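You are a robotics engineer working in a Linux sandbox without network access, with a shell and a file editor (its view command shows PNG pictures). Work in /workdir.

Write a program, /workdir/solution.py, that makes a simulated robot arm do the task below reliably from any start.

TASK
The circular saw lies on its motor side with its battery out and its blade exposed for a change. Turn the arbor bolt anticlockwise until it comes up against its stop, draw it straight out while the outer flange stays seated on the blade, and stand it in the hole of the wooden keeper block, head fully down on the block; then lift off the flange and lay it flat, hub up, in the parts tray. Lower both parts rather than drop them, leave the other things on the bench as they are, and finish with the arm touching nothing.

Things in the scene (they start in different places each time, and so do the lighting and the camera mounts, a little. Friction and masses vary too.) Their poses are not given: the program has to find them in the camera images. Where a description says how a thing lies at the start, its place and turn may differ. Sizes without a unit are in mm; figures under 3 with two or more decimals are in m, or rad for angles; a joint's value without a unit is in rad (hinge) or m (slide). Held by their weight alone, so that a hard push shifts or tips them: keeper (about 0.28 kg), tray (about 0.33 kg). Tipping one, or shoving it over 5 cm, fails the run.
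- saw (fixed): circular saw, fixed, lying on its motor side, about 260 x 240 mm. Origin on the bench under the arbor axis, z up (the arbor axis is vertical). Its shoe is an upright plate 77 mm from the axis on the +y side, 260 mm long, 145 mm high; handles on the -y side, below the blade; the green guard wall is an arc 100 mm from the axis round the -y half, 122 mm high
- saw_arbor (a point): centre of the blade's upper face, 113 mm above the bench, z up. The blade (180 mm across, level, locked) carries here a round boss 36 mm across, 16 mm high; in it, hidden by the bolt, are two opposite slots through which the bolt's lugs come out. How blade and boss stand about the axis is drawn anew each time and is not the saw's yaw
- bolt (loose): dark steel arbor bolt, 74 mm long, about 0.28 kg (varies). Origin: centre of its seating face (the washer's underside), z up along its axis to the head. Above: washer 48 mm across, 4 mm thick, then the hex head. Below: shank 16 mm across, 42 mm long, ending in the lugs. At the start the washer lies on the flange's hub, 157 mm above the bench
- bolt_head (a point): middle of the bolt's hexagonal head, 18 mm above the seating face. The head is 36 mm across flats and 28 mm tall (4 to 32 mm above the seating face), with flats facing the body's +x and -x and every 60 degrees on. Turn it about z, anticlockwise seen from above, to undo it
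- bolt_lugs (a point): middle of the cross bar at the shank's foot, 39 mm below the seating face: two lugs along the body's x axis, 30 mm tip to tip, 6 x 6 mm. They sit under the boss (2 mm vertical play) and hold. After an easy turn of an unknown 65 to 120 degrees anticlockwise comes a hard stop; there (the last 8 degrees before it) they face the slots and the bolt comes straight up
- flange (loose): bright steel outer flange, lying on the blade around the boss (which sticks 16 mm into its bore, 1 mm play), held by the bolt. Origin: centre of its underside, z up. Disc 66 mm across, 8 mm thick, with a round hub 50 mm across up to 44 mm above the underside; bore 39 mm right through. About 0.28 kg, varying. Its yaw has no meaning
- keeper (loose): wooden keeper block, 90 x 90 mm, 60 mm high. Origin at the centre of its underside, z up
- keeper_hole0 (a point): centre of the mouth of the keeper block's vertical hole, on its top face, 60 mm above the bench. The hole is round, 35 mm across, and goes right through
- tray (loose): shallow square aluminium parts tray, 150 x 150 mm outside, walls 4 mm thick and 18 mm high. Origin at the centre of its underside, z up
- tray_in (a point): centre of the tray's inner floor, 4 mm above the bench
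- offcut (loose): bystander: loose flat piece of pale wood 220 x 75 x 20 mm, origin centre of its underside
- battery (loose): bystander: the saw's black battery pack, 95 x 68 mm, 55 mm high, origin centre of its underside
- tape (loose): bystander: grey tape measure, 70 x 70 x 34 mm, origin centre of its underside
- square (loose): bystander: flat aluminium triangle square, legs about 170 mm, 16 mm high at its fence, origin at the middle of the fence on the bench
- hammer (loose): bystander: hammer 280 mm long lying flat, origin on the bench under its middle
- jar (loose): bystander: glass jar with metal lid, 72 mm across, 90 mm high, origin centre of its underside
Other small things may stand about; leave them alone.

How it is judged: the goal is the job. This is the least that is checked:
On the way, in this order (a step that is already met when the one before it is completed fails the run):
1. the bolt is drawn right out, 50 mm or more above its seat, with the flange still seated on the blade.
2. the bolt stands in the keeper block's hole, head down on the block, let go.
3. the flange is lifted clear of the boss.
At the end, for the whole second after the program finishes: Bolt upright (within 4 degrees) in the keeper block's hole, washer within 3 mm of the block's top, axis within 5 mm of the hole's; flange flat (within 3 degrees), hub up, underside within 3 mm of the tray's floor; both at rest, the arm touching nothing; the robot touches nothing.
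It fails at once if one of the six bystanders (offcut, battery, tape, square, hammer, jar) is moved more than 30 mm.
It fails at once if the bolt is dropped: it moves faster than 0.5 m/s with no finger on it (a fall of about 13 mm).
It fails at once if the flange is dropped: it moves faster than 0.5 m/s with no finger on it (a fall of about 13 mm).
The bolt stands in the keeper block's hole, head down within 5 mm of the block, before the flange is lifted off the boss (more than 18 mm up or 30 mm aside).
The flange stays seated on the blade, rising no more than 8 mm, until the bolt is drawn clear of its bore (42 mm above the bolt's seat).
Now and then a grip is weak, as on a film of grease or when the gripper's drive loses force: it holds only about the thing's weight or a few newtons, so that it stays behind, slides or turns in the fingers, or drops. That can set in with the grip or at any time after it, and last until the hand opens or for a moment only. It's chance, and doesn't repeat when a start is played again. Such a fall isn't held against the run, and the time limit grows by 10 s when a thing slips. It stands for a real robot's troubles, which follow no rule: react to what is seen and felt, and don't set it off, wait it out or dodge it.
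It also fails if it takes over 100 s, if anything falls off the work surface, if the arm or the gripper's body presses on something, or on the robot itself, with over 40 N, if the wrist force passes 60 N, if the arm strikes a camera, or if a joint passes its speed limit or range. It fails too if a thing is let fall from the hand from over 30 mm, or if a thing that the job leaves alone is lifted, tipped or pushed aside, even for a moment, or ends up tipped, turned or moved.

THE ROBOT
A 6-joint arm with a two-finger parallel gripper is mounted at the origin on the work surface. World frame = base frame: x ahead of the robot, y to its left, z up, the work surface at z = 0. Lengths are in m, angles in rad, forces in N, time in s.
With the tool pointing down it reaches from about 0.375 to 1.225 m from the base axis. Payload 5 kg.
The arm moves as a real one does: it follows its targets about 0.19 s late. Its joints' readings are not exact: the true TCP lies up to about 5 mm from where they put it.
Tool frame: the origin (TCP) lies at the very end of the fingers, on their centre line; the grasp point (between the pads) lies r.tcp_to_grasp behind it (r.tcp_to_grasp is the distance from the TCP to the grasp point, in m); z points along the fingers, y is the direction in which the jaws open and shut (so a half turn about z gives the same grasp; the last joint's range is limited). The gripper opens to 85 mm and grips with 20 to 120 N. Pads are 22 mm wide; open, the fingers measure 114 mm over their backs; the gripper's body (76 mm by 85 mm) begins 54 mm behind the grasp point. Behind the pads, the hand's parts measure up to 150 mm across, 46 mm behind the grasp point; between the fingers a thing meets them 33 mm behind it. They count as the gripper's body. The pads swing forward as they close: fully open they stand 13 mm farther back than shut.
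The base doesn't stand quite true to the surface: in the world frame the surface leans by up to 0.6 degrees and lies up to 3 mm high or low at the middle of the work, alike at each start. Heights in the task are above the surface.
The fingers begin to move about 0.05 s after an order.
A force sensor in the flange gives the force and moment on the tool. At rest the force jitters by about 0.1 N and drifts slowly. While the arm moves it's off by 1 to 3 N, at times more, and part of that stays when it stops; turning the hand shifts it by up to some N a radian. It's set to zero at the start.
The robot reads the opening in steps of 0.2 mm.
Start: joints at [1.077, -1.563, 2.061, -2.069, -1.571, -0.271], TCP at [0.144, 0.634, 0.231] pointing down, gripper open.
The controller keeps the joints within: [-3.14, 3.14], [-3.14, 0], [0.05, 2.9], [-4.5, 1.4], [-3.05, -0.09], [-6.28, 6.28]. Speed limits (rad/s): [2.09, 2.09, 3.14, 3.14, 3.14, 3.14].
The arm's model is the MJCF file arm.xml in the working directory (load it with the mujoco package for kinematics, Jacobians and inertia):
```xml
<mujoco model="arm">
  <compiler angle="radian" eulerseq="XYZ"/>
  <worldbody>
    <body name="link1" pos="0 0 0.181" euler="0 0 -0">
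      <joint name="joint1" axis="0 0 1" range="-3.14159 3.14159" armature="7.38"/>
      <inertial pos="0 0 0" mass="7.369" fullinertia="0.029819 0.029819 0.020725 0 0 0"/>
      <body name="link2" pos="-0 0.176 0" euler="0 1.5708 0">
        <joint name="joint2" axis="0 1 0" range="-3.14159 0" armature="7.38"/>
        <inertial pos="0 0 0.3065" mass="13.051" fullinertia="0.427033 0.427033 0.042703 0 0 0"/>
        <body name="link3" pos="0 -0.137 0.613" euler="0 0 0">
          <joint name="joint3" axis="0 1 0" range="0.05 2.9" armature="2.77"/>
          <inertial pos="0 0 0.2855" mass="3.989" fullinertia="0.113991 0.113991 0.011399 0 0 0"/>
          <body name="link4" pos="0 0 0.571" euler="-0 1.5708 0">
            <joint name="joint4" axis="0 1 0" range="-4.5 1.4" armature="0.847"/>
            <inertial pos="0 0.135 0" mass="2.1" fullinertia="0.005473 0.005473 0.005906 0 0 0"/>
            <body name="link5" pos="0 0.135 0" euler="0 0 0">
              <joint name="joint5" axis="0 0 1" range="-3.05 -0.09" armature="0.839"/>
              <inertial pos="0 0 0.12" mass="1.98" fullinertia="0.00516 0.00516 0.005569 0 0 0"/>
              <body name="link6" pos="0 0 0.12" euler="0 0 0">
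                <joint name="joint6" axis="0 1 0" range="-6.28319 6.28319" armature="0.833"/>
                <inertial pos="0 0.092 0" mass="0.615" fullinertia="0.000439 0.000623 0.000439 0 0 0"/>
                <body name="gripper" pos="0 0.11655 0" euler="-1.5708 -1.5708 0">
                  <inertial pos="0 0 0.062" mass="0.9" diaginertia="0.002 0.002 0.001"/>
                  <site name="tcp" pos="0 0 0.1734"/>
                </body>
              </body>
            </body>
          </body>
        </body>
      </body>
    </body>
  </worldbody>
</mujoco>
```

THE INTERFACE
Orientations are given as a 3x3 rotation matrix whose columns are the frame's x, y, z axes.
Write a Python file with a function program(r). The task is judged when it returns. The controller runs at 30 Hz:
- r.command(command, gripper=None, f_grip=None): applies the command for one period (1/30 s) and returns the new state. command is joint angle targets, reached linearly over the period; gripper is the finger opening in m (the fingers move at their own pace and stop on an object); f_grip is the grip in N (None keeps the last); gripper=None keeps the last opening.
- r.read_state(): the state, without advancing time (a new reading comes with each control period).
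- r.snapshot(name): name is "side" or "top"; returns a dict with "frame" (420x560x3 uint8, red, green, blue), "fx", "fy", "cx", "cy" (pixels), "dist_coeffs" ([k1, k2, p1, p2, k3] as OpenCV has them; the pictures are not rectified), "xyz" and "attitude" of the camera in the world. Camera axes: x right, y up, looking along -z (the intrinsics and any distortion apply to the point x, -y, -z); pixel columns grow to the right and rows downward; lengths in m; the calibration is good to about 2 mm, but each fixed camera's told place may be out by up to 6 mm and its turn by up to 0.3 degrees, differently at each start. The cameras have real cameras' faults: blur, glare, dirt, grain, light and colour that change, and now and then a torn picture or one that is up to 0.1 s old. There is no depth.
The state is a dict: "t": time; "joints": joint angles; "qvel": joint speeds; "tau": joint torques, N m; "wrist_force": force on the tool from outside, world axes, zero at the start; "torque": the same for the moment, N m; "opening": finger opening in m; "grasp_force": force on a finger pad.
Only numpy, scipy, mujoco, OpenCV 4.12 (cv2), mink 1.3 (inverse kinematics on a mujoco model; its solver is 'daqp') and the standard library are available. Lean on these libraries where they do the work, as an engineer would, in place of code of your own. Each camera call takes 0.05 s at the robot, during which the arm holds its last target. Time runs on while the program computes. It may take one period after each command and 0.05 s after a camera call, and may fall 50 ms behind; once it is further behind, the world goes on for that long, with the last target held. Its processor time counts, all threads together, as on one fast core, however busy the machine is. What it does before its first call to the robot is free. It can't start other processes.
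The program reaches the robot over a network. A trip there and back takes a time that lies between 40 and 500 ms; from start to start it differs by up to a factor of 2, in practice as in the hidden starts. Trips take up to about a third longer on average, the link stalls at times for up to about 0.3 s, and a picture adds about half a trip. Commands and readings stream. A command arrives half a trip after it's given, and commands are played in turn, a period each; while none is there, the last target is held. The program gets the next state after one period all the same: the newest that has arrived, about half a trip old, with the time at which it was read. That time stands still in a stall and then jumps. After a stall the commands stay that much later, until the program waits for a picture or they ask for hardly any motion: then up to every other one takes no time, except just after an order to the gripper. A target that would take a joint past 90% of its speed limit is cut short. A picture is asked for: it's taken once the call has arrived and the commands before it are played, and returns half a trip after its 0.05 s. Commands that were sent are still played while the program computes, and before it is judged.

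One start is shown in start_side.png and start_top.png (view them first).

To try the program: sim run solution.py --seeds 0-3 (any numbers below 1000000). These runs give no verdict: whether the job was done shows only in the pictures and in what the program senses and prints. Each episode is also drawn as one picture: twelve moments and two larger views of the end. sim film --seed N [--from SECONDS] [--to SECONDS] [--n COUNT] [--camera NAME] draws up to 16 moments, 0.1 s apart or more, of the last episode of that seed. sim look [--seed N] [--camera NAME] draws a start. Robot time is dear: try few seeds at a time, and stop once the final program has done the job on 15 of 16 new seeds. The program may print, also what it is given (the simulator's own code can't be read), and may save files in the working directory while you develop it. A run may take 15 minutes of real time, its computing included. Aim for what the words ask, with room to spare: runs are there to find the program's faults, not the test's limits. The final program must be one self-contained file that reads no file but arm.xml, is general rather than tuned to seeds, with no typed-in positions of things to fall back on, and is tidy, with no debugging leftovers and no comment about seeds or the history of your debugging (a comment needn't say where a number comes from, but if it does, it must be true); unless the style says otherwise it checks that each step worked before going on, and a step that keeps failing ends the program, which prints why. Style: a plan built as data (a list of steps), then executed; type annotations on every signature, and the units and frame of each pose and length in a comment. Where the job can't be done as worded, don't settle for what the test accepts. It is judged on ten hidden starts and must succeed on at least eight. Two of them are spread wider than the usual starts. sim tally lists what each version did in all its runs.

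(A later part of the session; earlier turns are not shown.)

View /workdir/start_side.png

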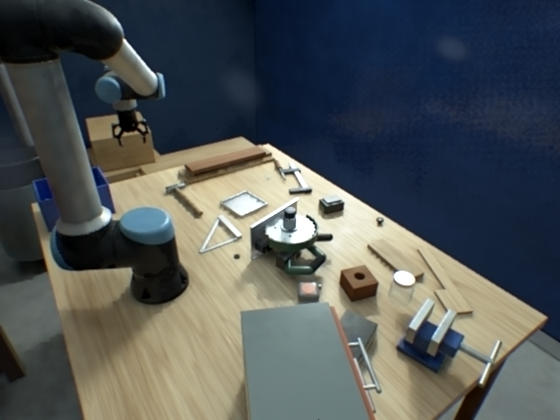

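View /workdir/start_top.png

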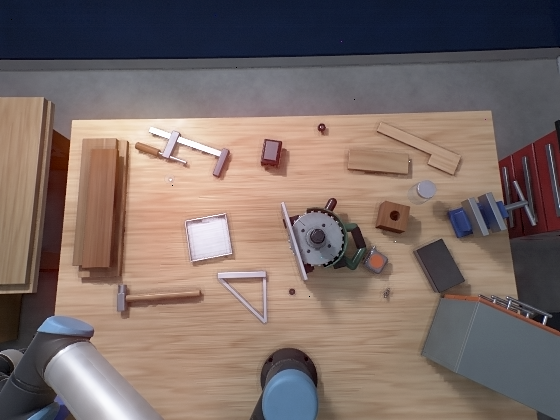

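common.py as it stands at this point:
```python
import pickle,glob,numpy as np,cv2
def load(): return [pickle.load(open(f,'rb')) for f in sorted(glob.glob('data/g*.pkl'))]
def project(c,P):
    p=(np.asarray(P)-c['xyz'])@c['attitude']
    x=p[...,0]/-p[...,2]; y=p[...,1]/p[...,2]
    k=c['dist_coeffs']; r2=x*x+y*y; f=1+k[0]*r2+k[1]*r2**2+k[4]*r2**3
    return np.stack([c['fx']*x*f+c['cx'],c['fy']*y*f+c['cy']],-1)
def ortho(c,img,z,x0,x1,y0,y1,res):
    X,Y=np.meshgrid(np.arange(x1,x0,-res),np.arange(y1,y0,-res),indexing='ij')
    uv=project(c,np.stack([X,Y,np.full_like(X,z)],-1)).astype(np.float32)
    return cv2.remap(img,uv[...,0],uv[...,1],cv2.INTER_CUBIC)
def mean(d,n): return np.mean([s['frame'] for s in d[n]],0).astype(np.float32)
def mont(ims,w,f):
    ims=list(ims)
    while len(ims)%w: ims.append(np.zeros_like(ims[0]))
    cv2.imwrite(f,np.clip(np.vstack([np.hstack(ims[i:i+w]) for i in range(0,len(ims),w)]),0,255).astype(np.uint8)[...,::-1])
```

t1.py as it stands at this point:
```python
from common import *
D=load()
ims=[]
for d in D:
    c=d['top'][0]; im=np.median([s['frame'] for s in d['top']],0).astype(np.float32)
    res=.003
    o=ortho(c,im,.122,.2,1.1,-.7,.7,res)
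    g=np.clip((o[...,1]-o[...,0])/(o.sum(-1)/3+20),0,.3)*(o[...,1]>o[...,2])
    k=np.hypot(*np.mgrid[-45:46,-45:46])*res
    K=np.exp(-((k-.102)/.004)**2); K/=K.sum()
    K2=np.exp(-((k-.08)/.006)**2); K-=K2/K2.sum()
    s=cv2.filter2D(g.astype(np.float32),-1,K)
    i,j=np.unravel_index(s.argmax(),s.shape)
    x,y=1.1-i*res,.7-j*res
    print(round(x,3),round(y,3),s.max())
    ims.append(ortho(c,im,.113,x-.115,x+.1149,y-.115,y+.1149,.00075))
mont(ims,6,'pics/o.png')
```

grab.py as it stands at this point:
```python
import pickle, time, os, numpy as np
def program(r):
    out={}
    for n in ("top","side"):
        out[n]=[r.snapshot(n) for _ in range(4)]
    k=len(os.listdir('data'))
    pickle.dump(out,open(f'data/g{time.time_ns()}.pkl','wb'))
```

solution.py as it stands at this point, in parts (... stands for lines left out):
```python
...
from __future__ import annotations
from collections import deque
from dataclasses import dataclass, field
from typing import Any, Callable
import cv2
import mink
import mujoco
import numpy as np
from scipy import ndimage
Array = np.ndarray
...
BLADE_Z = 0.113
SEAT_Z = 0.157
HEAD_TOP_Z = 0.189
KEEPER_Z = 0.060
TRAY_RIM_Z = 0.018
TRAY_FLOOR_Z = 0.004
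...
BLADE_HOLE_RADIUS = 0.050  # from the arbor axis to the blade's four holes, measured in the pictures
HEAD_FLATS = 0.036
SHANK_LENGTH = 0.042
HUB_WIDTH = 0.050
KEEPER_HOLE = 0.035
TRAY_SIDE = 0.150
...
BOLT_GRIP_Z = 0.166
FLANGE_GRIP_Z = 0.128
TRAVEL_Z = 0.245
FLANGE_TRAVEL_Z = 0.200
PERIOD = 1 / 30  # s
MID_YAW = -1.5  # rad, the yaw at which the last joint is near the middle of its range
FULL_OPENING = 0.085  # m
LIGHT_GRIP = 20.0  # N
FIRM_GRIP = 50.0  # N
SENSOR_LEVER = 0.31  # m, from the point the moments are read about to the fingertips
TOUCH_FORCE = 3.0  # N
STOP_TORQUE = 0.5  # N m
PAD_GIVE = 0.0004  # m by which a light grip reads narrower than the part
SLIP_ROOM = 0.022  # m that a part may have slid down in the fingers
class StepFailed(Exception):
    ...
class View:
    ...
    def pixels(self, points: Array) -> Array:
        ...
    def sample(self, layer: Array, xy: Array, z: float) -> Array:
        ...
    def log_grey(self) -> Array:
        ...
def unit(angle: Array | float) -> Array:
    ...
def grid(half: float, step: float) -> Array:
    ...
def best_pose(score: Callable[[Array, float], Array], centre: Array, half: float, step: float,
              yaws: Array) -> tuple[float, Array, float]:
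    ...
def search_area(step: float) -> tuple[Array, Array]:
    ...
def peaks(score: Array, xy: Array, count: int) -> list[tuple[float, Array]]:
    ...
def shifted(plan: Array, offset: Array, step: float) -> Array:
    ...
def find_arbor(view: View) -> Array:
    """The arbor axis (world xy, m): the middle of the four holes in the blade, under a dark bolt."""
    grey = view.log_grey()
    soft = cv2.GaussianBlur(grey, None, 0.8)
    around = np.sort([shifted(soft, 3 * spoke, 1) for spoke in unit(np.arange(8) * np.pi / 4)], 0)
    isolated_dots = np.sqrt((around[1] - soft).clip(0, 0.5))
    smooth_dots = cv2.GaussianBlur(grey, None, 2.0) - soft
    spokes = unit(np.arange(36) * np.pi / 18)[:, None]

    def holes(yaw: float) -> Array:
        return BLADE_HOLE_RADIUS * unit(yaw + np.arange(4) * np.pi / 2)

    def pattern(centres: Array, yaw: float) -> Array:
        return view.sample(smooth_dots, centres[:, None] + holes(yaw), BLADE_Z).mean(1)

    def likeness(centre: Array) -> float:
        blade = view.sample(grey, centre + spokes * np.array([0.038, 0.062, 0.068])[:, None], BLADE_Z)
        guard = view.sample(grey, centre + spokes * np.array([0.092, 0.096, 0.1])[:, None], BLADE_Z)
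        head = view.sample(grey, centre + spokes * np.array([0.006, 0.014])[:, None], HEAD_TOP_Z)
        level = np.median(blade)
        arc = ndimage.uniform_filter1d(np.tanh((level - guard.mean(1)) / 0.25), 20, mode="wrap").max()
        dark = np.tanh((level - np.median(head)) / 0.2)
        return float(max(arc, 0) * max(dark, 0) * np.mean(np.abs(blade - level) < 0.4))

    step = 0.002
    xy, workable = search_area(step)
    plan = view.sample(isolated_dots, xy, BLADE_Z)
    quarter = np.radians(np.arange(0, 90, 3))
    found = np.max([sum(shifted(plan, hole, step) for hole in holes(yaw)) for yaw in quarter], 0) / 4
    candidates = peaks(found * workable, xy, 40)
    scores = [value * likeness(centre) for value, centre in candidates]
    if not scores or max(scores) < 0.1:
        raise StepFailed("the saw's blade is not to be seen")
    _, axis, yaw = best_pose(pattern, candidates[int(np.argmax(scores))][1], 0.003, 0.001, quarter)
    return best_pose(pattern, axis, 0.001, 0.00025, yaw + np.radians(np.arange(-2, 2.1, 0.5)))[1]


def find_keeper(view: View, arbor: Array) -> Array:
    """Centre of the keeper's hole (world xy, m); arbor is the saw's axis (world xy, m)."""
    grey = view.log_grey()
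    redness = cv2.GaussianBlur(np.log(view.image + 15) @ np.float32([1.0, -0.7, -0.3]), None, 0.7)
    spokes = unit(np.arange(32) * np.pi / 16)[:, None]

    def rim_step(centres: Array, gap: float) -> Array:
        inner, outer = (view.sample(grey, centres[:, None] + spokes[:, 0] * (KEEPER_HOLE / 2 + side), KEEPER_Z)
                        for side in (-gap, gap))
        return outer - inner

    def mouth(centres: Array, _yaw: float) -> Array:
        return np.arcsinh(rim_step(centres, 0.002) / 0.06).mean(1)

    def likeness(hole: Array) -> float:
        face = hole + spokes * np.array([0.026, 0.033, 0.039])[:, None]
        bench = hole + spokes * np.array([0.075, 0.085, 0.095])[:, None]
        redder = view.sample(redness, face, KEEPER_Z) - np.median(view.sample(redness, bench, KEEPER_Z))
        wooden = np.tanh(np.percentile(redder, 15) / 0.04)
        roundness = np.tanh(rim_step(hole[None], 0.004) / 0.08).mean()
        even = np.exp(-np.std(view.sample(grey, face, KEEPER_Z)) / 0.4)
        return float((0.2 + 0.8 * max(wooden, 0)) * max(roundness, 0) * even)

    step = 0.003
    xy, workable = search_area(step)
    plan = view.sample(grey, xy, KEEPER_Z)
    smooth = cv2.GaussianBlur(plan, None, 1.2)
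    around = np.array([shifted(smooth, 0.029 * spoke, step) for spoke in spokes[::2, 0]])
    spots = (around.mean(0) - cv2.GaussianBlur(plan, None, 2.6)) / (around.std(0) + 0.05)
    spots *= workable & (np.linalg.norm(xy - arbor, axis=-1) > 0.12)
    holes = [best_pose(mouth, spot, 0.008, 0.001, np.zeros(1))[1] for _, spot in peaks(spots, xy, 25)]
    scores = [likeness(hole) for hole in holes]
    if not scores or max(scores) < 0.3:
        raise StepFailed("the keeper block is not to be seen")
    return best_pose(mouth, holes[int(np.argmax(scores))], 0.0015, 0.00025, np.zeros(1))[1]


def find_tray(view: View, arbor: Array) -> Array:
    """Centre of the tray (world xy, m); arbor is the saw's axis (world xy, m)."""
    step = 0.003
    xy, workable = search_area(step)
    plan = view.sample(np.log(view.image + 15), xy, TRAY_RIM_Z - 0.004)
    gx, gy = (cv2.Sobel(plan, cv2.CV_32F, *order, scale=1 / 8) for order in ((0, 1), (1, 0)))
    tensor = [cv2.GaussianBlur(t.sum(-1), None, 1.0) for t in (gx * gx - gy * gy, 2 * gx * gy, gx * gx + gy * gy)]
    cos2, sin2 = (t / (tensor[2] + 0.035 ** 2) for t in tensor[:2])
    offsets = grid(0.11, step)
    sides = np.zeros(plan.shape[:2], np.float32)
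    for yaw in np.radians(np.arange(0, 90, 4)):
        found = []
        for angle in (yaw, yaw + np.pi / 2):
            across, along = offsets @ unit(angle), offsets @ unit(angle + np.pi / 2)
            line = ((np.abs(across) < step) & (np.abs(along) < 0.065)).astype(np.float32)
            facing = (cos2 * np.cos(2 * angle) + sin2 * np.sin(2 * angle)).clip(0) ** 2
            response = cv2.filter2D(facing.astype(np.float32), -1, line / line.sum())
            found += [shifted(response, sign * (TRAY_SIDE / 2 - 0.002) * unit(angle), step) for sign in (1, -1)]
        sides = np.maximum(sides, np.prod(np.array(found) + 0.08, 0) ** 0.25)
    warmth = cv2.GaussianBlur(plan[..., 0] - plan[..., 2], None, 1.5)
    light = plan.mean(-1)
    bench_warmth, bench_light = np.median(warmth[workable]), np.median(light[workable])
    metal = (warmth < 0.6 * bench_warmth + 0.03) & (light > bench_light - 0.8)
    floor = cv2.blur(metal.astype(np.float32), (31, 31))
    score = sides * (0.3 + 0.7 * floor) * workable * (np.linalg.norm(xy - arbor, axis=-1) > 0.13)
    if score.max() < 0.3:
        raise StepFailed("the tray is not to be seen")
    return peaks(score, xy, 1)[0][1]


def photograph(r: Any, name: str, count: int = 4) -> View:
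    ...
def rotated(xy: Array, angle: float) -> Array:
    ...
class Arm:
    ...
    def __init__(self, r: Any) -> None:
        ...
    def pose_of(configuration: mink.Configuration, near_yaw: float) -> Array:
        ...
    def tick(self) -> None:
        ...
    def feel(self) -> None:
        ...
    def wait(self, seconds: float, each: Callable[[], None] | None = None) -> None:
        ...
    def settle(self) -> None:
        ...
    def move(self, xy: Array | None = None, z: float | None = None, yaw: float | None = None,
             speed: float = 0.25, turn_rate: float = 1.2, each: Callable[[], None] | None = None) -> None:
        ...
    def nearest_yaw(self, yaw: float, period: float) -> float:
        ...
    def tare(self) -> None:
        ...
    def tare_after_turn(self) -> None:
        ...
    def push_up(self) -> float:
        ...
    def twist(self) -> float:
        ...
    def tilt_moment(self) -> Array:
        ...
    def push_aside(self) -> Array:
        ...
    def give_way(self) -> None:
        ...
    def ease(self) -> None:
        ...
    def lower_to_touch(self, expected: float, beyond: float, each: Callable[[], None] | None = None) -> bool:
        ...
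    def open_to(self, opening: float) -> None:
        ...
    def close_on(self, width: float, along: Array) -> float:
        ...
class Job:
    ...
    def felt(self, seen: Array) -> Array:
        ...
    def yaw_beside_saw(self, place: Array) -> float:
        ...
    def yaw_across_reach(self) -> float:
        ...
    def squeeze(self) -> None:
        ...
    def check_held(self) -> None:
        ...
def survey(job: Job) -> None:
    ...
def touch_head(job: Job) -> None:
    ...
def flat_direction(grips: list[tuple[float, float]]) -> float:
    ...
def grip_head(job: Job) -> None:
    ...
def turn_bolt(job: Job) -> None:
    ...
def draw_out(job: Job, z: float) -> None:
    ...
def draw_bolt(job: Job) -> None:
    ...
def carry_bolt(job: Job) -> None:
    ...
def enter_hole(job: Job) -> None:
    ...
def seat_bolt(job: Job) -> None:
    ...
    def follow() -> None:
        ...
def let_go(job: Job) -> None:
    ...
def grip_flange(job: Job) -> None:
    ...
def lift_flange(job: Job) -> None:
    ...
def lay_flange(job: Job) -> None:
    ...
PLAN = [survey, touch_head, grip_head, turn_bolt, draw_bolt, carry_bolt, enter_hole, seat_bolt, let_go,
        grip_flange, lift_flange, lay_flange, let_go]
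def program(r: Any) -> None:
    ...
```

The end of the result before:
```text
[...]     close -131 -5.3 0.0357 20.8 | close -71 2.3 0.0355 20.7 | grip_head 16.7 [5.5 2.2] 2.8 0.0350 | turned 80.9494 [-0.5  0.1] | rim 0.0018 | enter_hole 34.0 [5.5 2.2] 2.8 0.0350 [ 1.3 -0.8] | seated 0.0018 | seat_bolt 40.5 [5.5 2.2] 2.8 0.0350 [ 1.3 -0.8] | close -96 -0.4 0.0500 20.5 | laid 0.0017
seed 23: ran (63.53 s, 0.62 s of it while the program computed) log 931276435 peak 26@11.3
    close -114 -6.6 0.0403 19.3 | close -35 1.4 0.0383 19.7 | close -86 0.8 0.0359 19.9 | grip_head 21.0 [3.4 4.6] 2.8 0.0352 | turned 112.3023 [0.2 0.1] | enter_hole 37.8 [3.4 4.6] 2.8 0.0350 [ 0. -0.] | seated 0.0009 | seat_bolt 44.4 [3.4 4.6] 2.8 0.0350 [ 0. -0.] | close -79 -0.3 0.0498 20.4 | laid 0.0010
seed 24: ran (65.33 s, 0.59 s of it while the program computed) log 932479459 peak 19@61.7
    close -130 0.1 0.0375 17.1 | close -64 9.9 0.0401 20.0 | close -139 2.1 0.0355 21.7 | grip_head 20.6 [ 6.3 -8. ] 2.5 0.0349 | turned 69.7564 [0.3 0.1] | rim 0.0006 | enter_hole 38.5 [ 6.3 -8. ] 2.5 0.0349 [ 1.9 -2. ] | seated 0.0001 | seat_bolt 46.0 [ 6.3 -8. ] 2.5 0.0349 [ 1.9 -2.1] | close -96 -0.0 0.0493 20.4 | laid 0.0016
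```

```bash
cd /workdir; sim tally; python - <<'E'
import numpy as np,glob,cv2
fs=sorted(glob.glob('data/L*.npy')); ims=[]
for f in fs:
    L=np.load(f)
    if L[-1,0]<35: continue
    im=np.full((110,900,3),255,np.uint8); x=L[:,0]*13
    cv2.polylines(im,[np.c_[x,105-L[:,16]*1.6].astype(np.int32)],False,(0,0,200),1,16)
    cv2.polylines(im,[np.c_[x,105-L[:,7]*350].astype(np.int32)],False,(200,150,100),1,16)
    cv2.putText(im,f[6:-4],(2,105),0,.4,0); ims.append(im)
if len(ims)%2: ims.append(ims[0]*0)
cv2.imwrite('pics/o.png',np.vstack([np.hstack(ims[i:i+2]) for i in range(0,len(ims),2)]))
E
```

View /workdir/pics/o.png

```text
version 1, grab.py: 2 runs, on seeds 0-1; peak wrist force 0 N, highest fall 0 mm, largest shift of a thing to be left alone 0 mm
version 2, grab.py: 22 runs, on seeds 2-23; peak wrist force 0 N, highest fall 0 mm, largest shift of a thing to be left alone 0 mm
version 3, e.py: 1 runs, on seeds 0; peak wrist force 15 N, highest fall 0 mm, largest shift of a thing to be left alone 0 mm
version 4, e.py: 1 runs, on seeds 1; peak wrist force 44 N, highest fall 0 mm, largest shift of a thing to be left alone 0 mm
version 5, e.py: 3 runs, on seeds 1-3; peak wrist force 61 N, highest fall 0 mm, largest shift of a thing to be left alone 0 mm
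version 6, e.py: 1 runs, on seeds 1; peak wrist force 24 N, highest fall 0 mm, largest shift of a thing to be left alone 0 mm
version 7, e.py: 6 runs, on seeds 1-6; peak wrist force 33 N, highest fall 0 mm, largest shift of a thing to be left alone 0 mm
version 8, e.py: 1 runs, on seeds 4; peak wrist force 23 N, highest fall 0 mm, largest shift of a thing to be left alone 0 mm
version 9, e.py: 8 runs, on seeds 1,4,7-12; peak wrist force 42 N, highest fall 0 mm, largest shift of a thing to be left alone 0 mm
version 10, e.py: 12 runs, on seeds 13-24; peak wrist force 27 N, highest fall 0 mm, largest shift of a thing to be left alone 0 mm
The program as it stands hasn't run.
```

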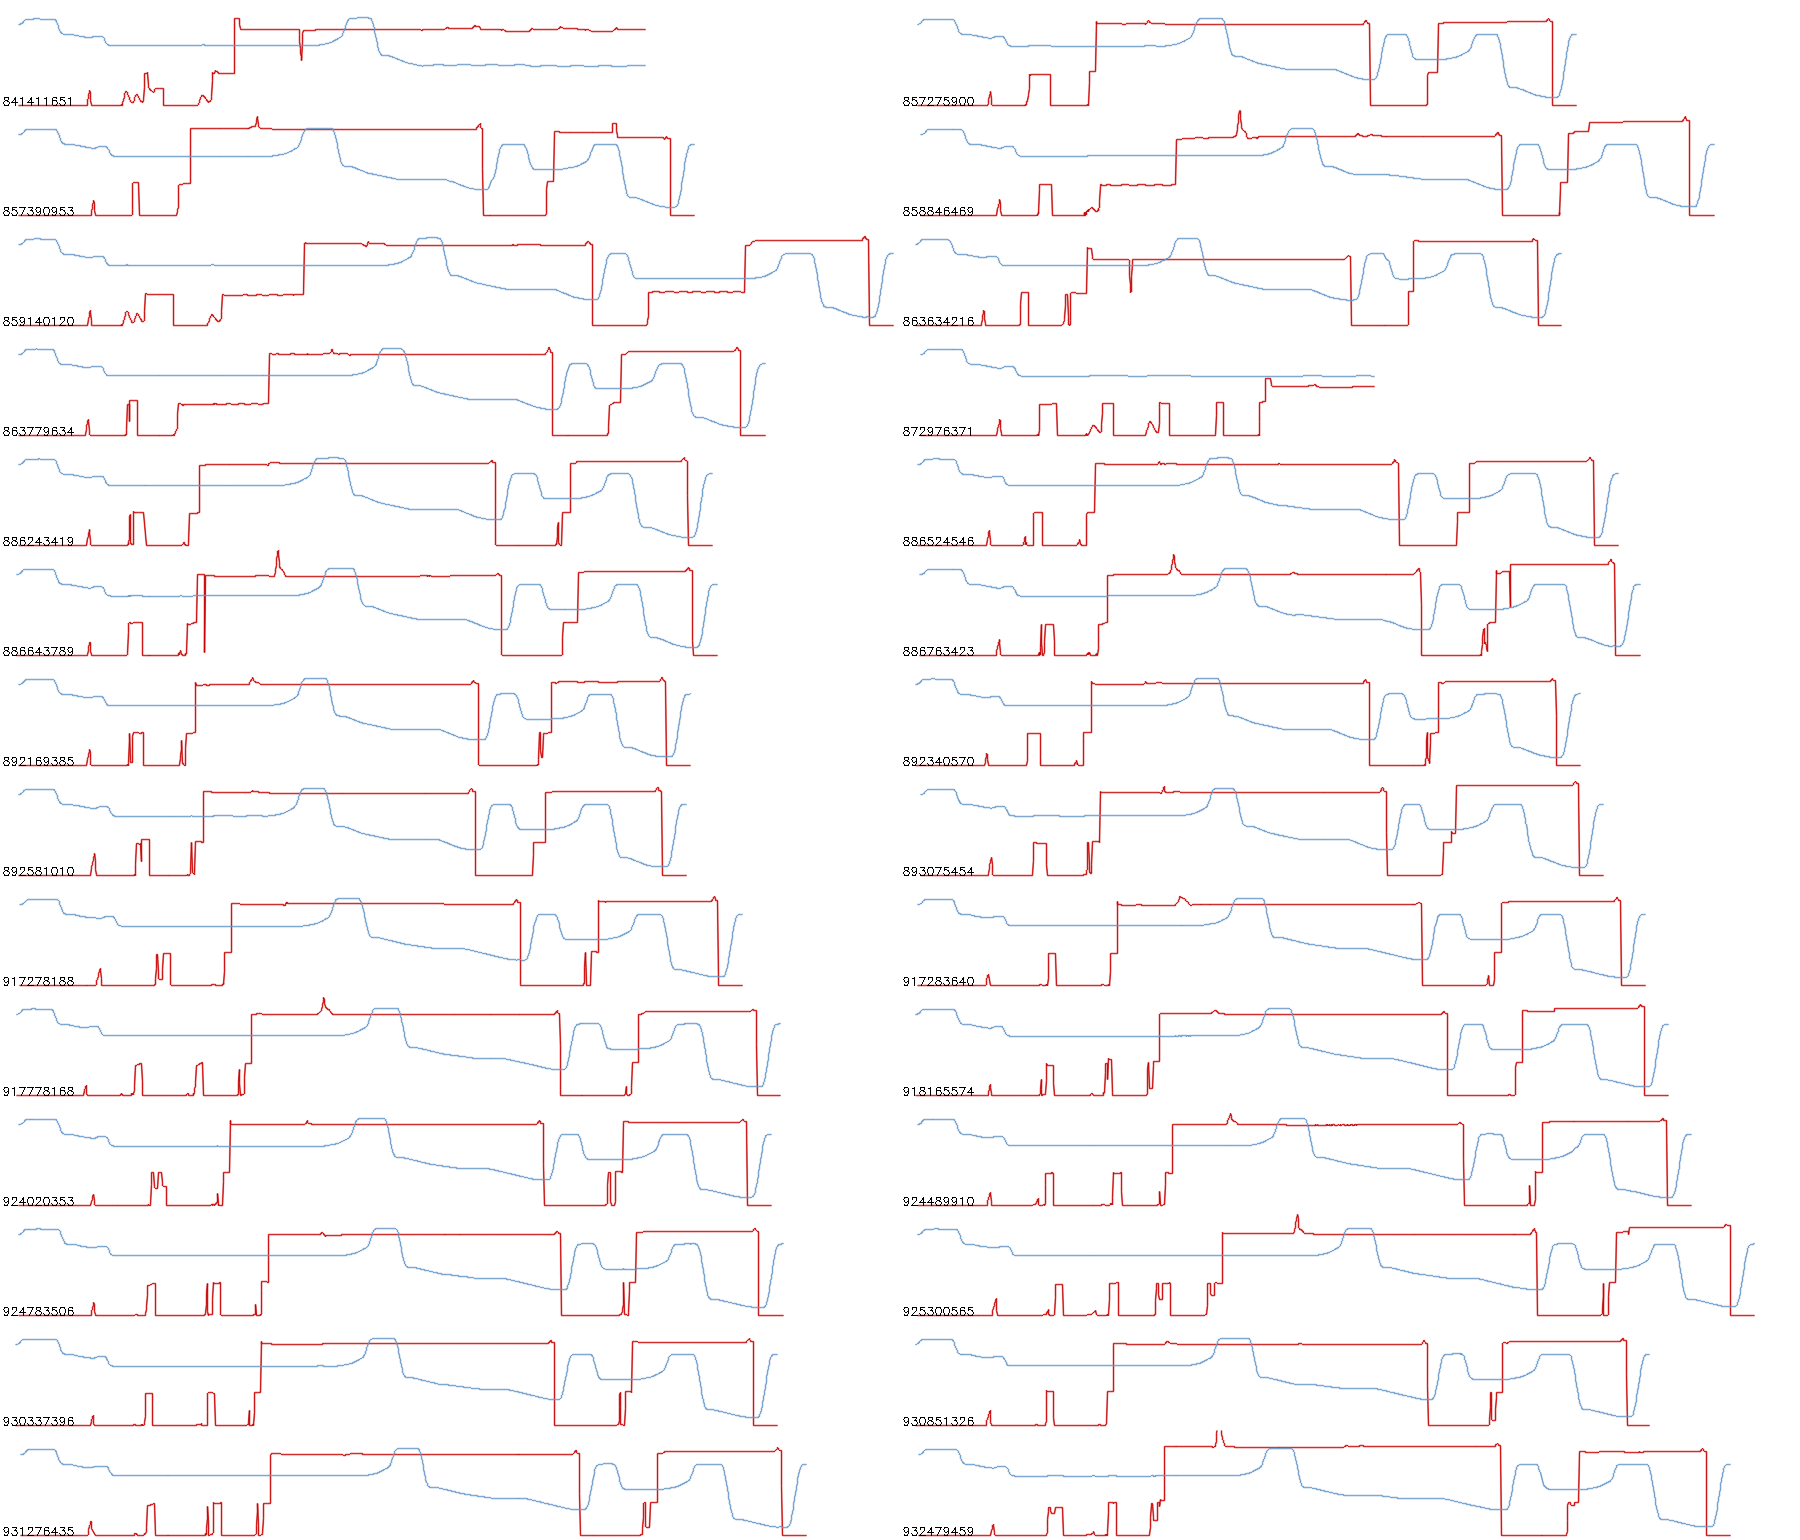

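```bash
cd /workdir; sed -i 's/("top","side")/("top",)/' grab.py; sim run grab.py --seeds 100-171 | grep -c ran; cat > t3.py <<'E'
from common import *
import sys
src=open('solution.py').read()
src=src.replace('    if not scores or max(scores) < 0.1:','    DBG["saw"]=np.sort(scores)[::-1][:2].round(2)\n    if not scores or max(scores) < 0.1:').replace('    if not scores or max(scores) < 0.3:','    DBG["k"]=np.sort(scores)[::-1][:2].round(2)\n    if not scores or max(scores) < 0.3:')
src=src.replace('    if score.max() <','    pk=peaks(score,xy,30); o=[(v,p) for v,p in pk if np.linalg.norm(p-pk[0][1])>.04][0]; DBG["t"]=np.round([pk[0][0],o[0]],2); DBG["tp"]=o[1].round(2)\n    if score.max() <')
DBG={}; exec(src)
D=load(); ims=[]; R=[]
for k,d in enumerate(D):
    class Rb:
        i=0
        def snapshot(s,n): s.i+=1; return d['top'][s.i-1]
    v=photograph(Rb(),'top'); c=v.camera
    try: a=find_arbor(v); kp=find_keeper(v,a); tr=find_tray(v,a)
    except StepFailed as e: print(k,e,DBG); continue
    R.append(np.r_[DBG['saw'],DBG['k'],DBG['t'],a,kp,tr,np.linalg.norm(kp-a),np.linalg.norm(tr-a)])
    if DBG['saw'][0]<2*DBG['saw'][1] or DBG['k'][0]<2*DBG['k'][1] or DBG['t'][0]<1.4*DBG['t'][1]: print(k,DBG)
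    im=v.image.clip(0,255).astype(np.uint8).copy()
    for p,z,col in((a,.189,(255,0,0)),(kp,.06,(0,255,0)),(tr,.014,(0,0,255))): cv2.circle(im,tuple(v.pixels(np.r_[p,z]).round().astype(int)),3,col,-1)
    im=im[130:300,140:450].copy(); cv2.putText(im,str(k),(2,165),0,.5,0); ims.append(im)
np.set_printoptions(precision=2,suppress=True,linewidth=200); print(np.min(R,0));print(np.max(R,0))
mont(ims[24:],6,'pics/o.png')
E
python t3.py
```

View /workdir/pics/o.png

```text
72
4 {'saw': array([0.67, 0.22]), 'k': array([0.91, 0.24]), 't': array([0.74, 0.53]), 'tp': array([ 0.53, -0.68])}
5 {'saw': array([0.62, 0.21]), 'k': array([0.92, 0.29]), 't': array([0.63, 0.54]), 'tp': array([ 0.52, -0.67])}
11 {'saw': array([0.66, 0.19]), 'k': array([0.91, 0.15]), 't': array([0.67, 0.53]), 'tp': array([ 0.52, -0.67])}
16 {'saw': array([0.7, 0.2]), 'k': array([0.89, 0.16]), 't': array([0.67, 0.52]), 'tp': array([ 0.52, -0.67])}
19 {'saw': array([0.8 , 0.18]), 'k': array([0.87, 0.24]), 't': array([0.72, 0.55]), 'tp': array([ 0.53, -0.68])}
25 {'saw': array([0.62, 0.13]), 'k': array([0.89, 0.16]), 't': array([0.73, 0.53]), 'tp': array([ 0.53, -0.67])}
33 {'saw': array([0.7, 0.2]), 'k': array([0.82, 0.17]), 't': array([0.6 , 0.54]), 'tp': array([ 0.53, -0.68])}
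35 {'saw': array([0.68, 0.19]), 'k': array([0.93, 0.22]), 't': array([0.71, 0.52]), 'tp': array([ 0.51, -0.68])}
36 {'saw': array([0.79, 0.26]), 'k': array([0.89, 0.15]), 't': array([0.71, 0.56]), 'tp': array([ 0.52, -0.68])}
37 {'saw': array([0.7 , 0.19]), 'k': array([0.91, 0.15]), 't': array([0.7 , 0.52]), 'tp': array([ 0.53, -0.67])}
41 {'saw': array([0.39, 0.12]), 'k': array([0.89, 0.34]), 't': array([0.65, 0.57]), 'tp': array([ 0.52, -0.67])}
44 {'saw': array([0.65, 0.19]), 'k': array([0.85, 0.26]), 't': array([0.76, 0.55]), 'tp': array([ 0.52, -0.67])}
47 {'saw': array([0.41, 0.21]), 'k': array([0.73, 0.2 ]), 't': array([0.97, 0.5 ]), 'tp': array([ 0.53, -0.67])}
51 {'saw': array([0.69, 0.15]), 'k': array([0.4 , 0.24]), 't': array([0.77, 0.54]), 'tp': array([ 0.53, -0.67])}
52 {'saw': array([0.73, 0.17]), 'k': array([0.89, 0.21]), 't': array([0.74, 0.56]), 'tp': array([ 0.53, -0.67])}
61 {'saw': array([0.73, 0.21]), 'k': array([0.91, 0.21]), 't': array([0.65, 0.52]), 'tp': array([ 0.52, -0.67])}
64 {'saw': array([0.71, 0.23]), 'k': array([0.92, 0.38]), 't': array([0.7 , 0.54]), 'tp': array([ 0.53, -0.67])}
69 {'saw': array([0.71, 0.19]), 'k': array([0.8 , 0.13]), 't': array([0.58, 0.57]), 'tp': array([ 0.53, -0.67])}
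74 {'saw': array([0.62, 0.21]), 'k': array([0.91, 0.35]), 't': array([0.76, 0.55]), 'tp': array([ 0.52, -0.67])}
78 the keeper block is not to be seen {'saw': array([0.68, 0.2 ]), 'k': array([0.3 , 0.15]), 't': array([0.88, 0.49]), 'tp': array([ 0.52, -0.67])}
87 {'saw': array([0.7 , 0.21]), 'k': array([0.9, 0.2]), 't': array([0.72, 0.54]), 'tp': array([ 0.53, -0.67])}
88 {'saw': array([0.64, 0.21]), 'k': array([0.89, 0.26]), 't': array([0.78, 0.59]), 'tp': array([ 0.53, -0.67])}
92 {'saw': array([0.73, 0.16]), 'k': array([0.88, 0.38]), 't': array([0.49, 0.46]), 'tp': array([ 0.52, -0.68])}
93 {'saw': array([0.63, 0.15]), 'k': array([0.91, 0.3 ]), 't': array([0.77, 0.57]), 'tp': array([ 0.52, -0.66])}
[ 0.39  0.09  0.4   0.13  0.49  0.41  0.42 -0.15  0.36 -0.44  0.35 -0.42  0.19  0.19]
[0.86 0.34 0.94 0.45 1.   0.6  0.67 0.14 0.62 0.42 0.63 0.43 0.58 0.52]
```

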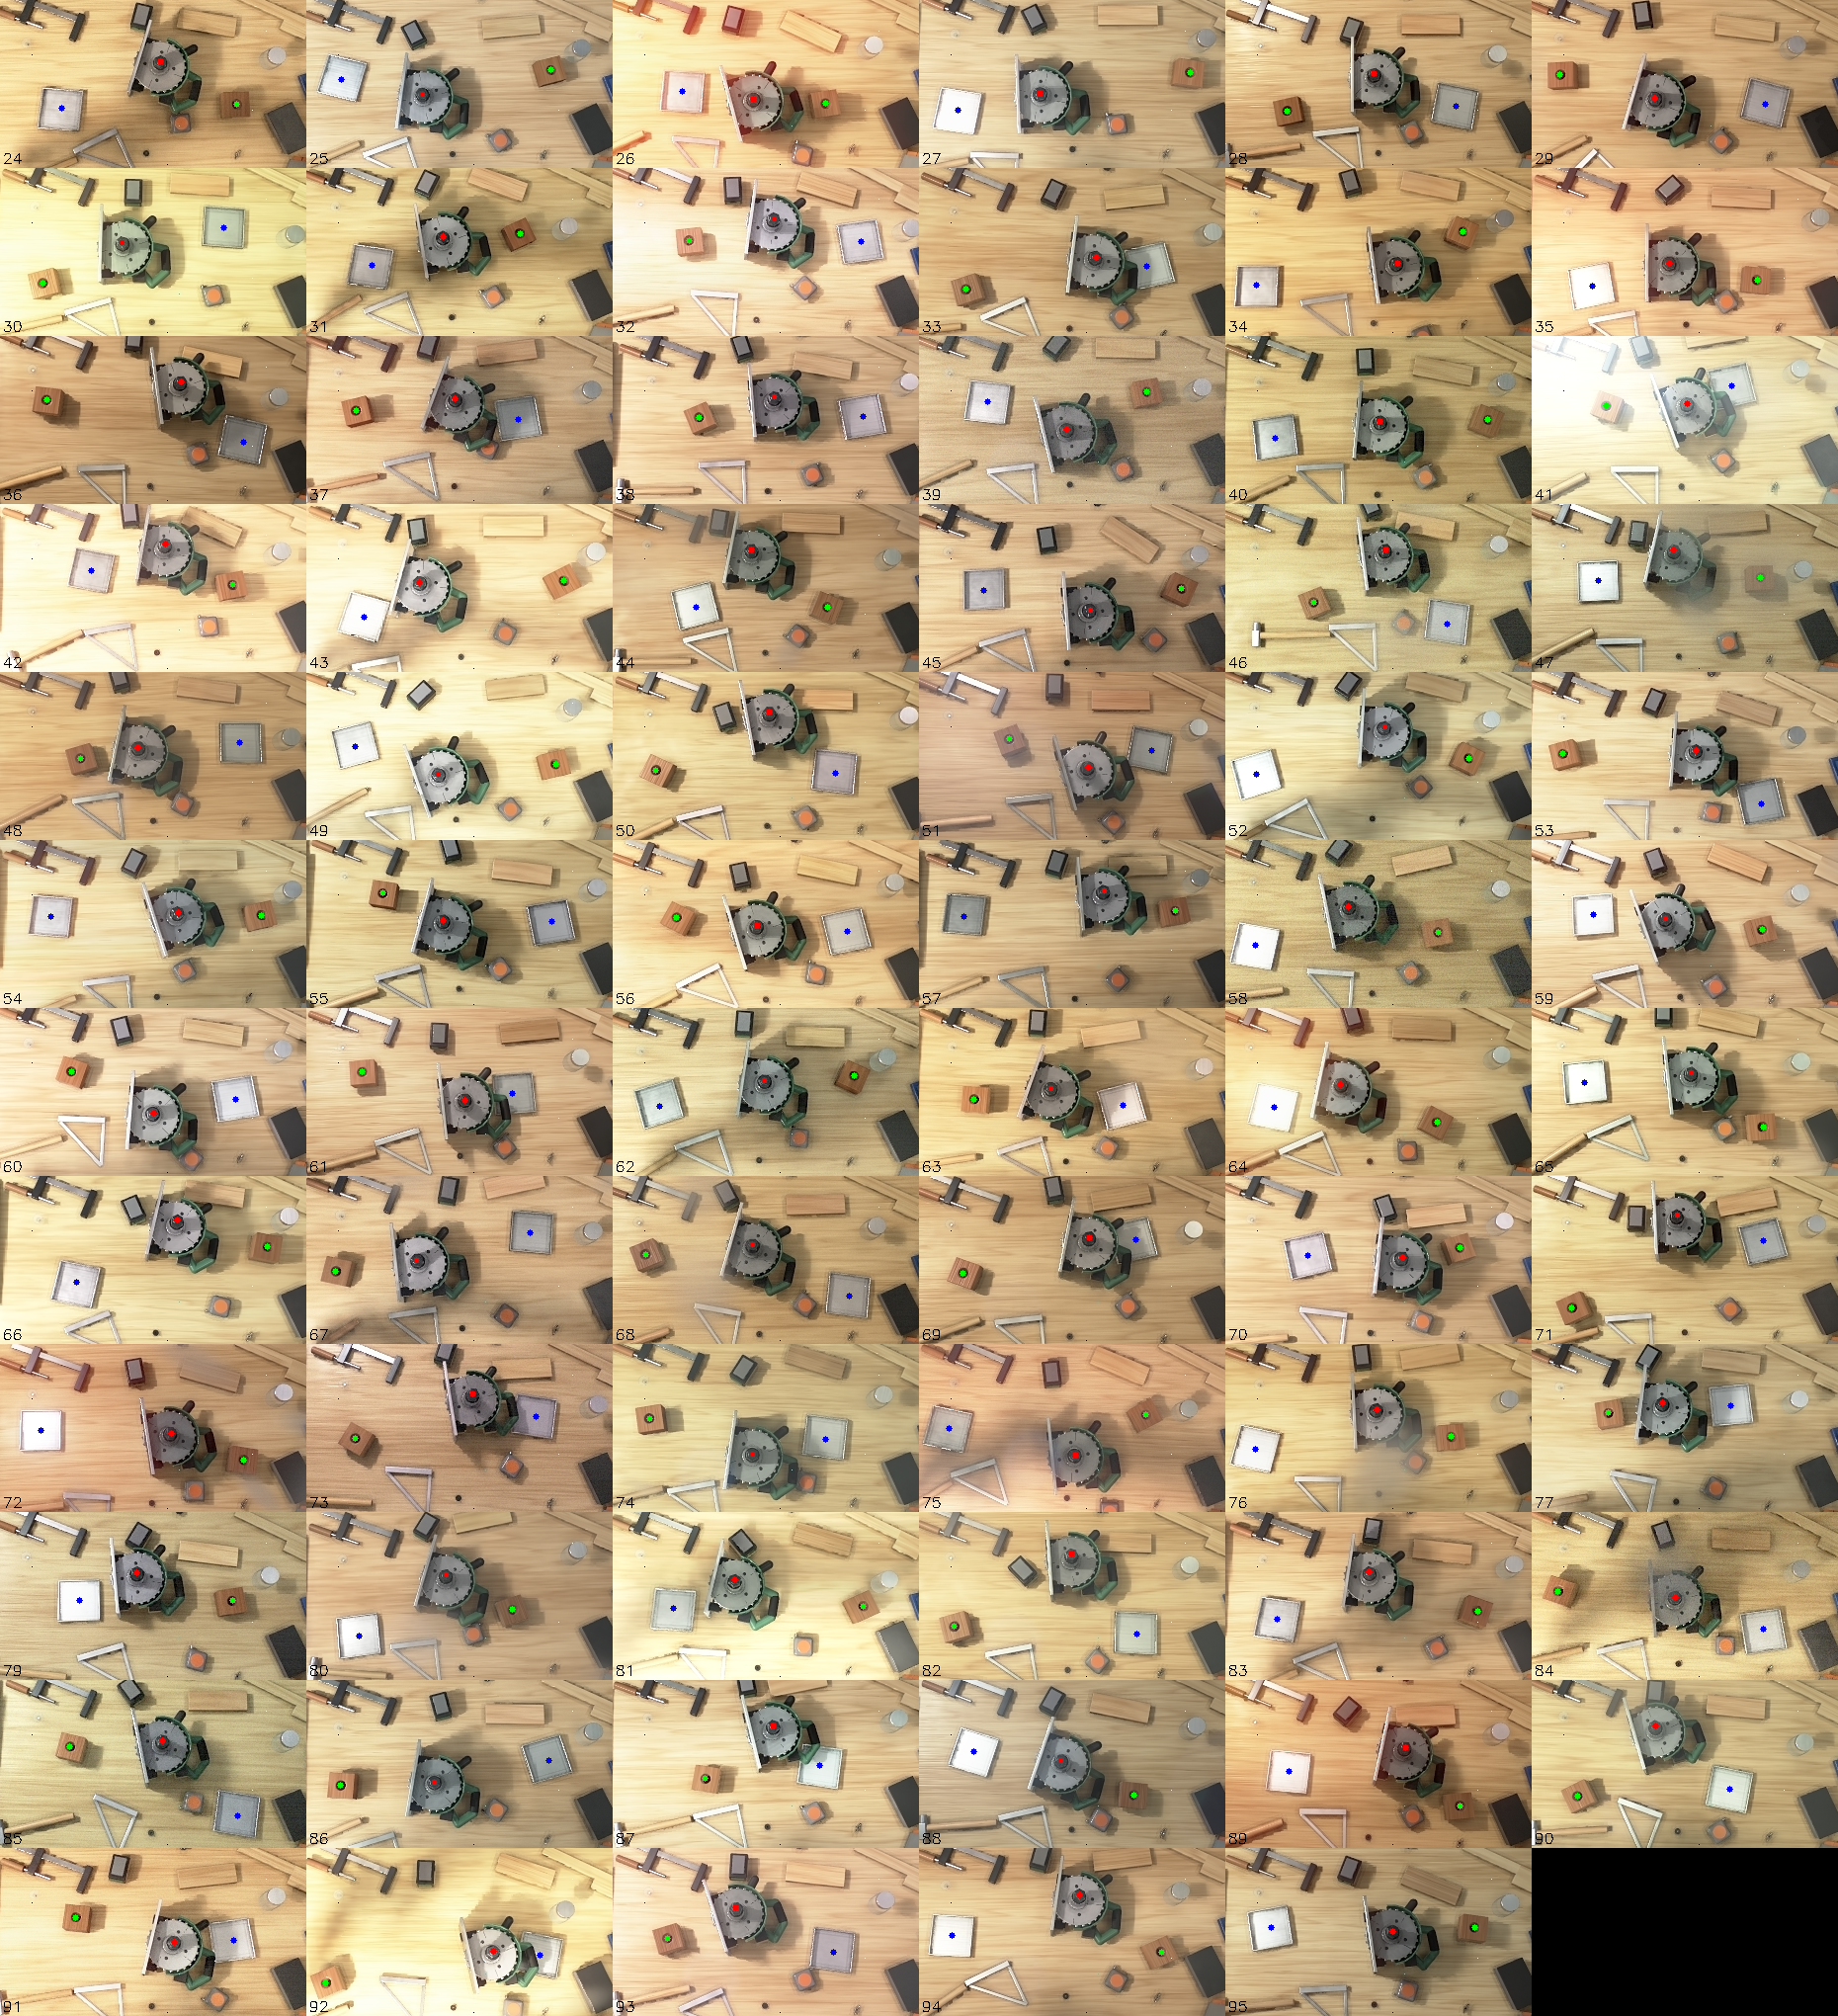

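```bash
cd /workdir; cat > t4.py <<'E'
from common import *
from solution import *
D=load(); ims=[]
def V(k): return View(np.median([s['frame'] for s in D[k]['top']],0).astype(np.float32),D[k]['top'][0])
for k,z in ((78,.06),(51,.06),(92,.06),(69,.06),(61,.06),(33,.06),(41,.06),(12,.06),(18,.06)):
    v=V(k); a=find_arbor(v); c=a+[0,-.13]
    if k in(78,51): 
        o=ortho(v.camera,v.image,z,.3,.8,-.5,.5,1/600)[:300,:600]; o=np.vstack([o,o*0])[:450].clip(0,255).astype(np.uint8)
    else:
        o=ortho(v.camera,v.image,z,c[0]-.15,c[0]+.15,c[1]-.2,c[1]+.2,1/1500)[:450,:600].clip(0,255).astype(np.uint8).copy()
        for r in (.15,.175,.2): cv2.circle(o,(105,225),int(r*1500),(255,0,0),1)
    ims.append(o)
mont(ims,3,'pics/o.png')
E
python t4.py
```

View /workdir/pics/o.png

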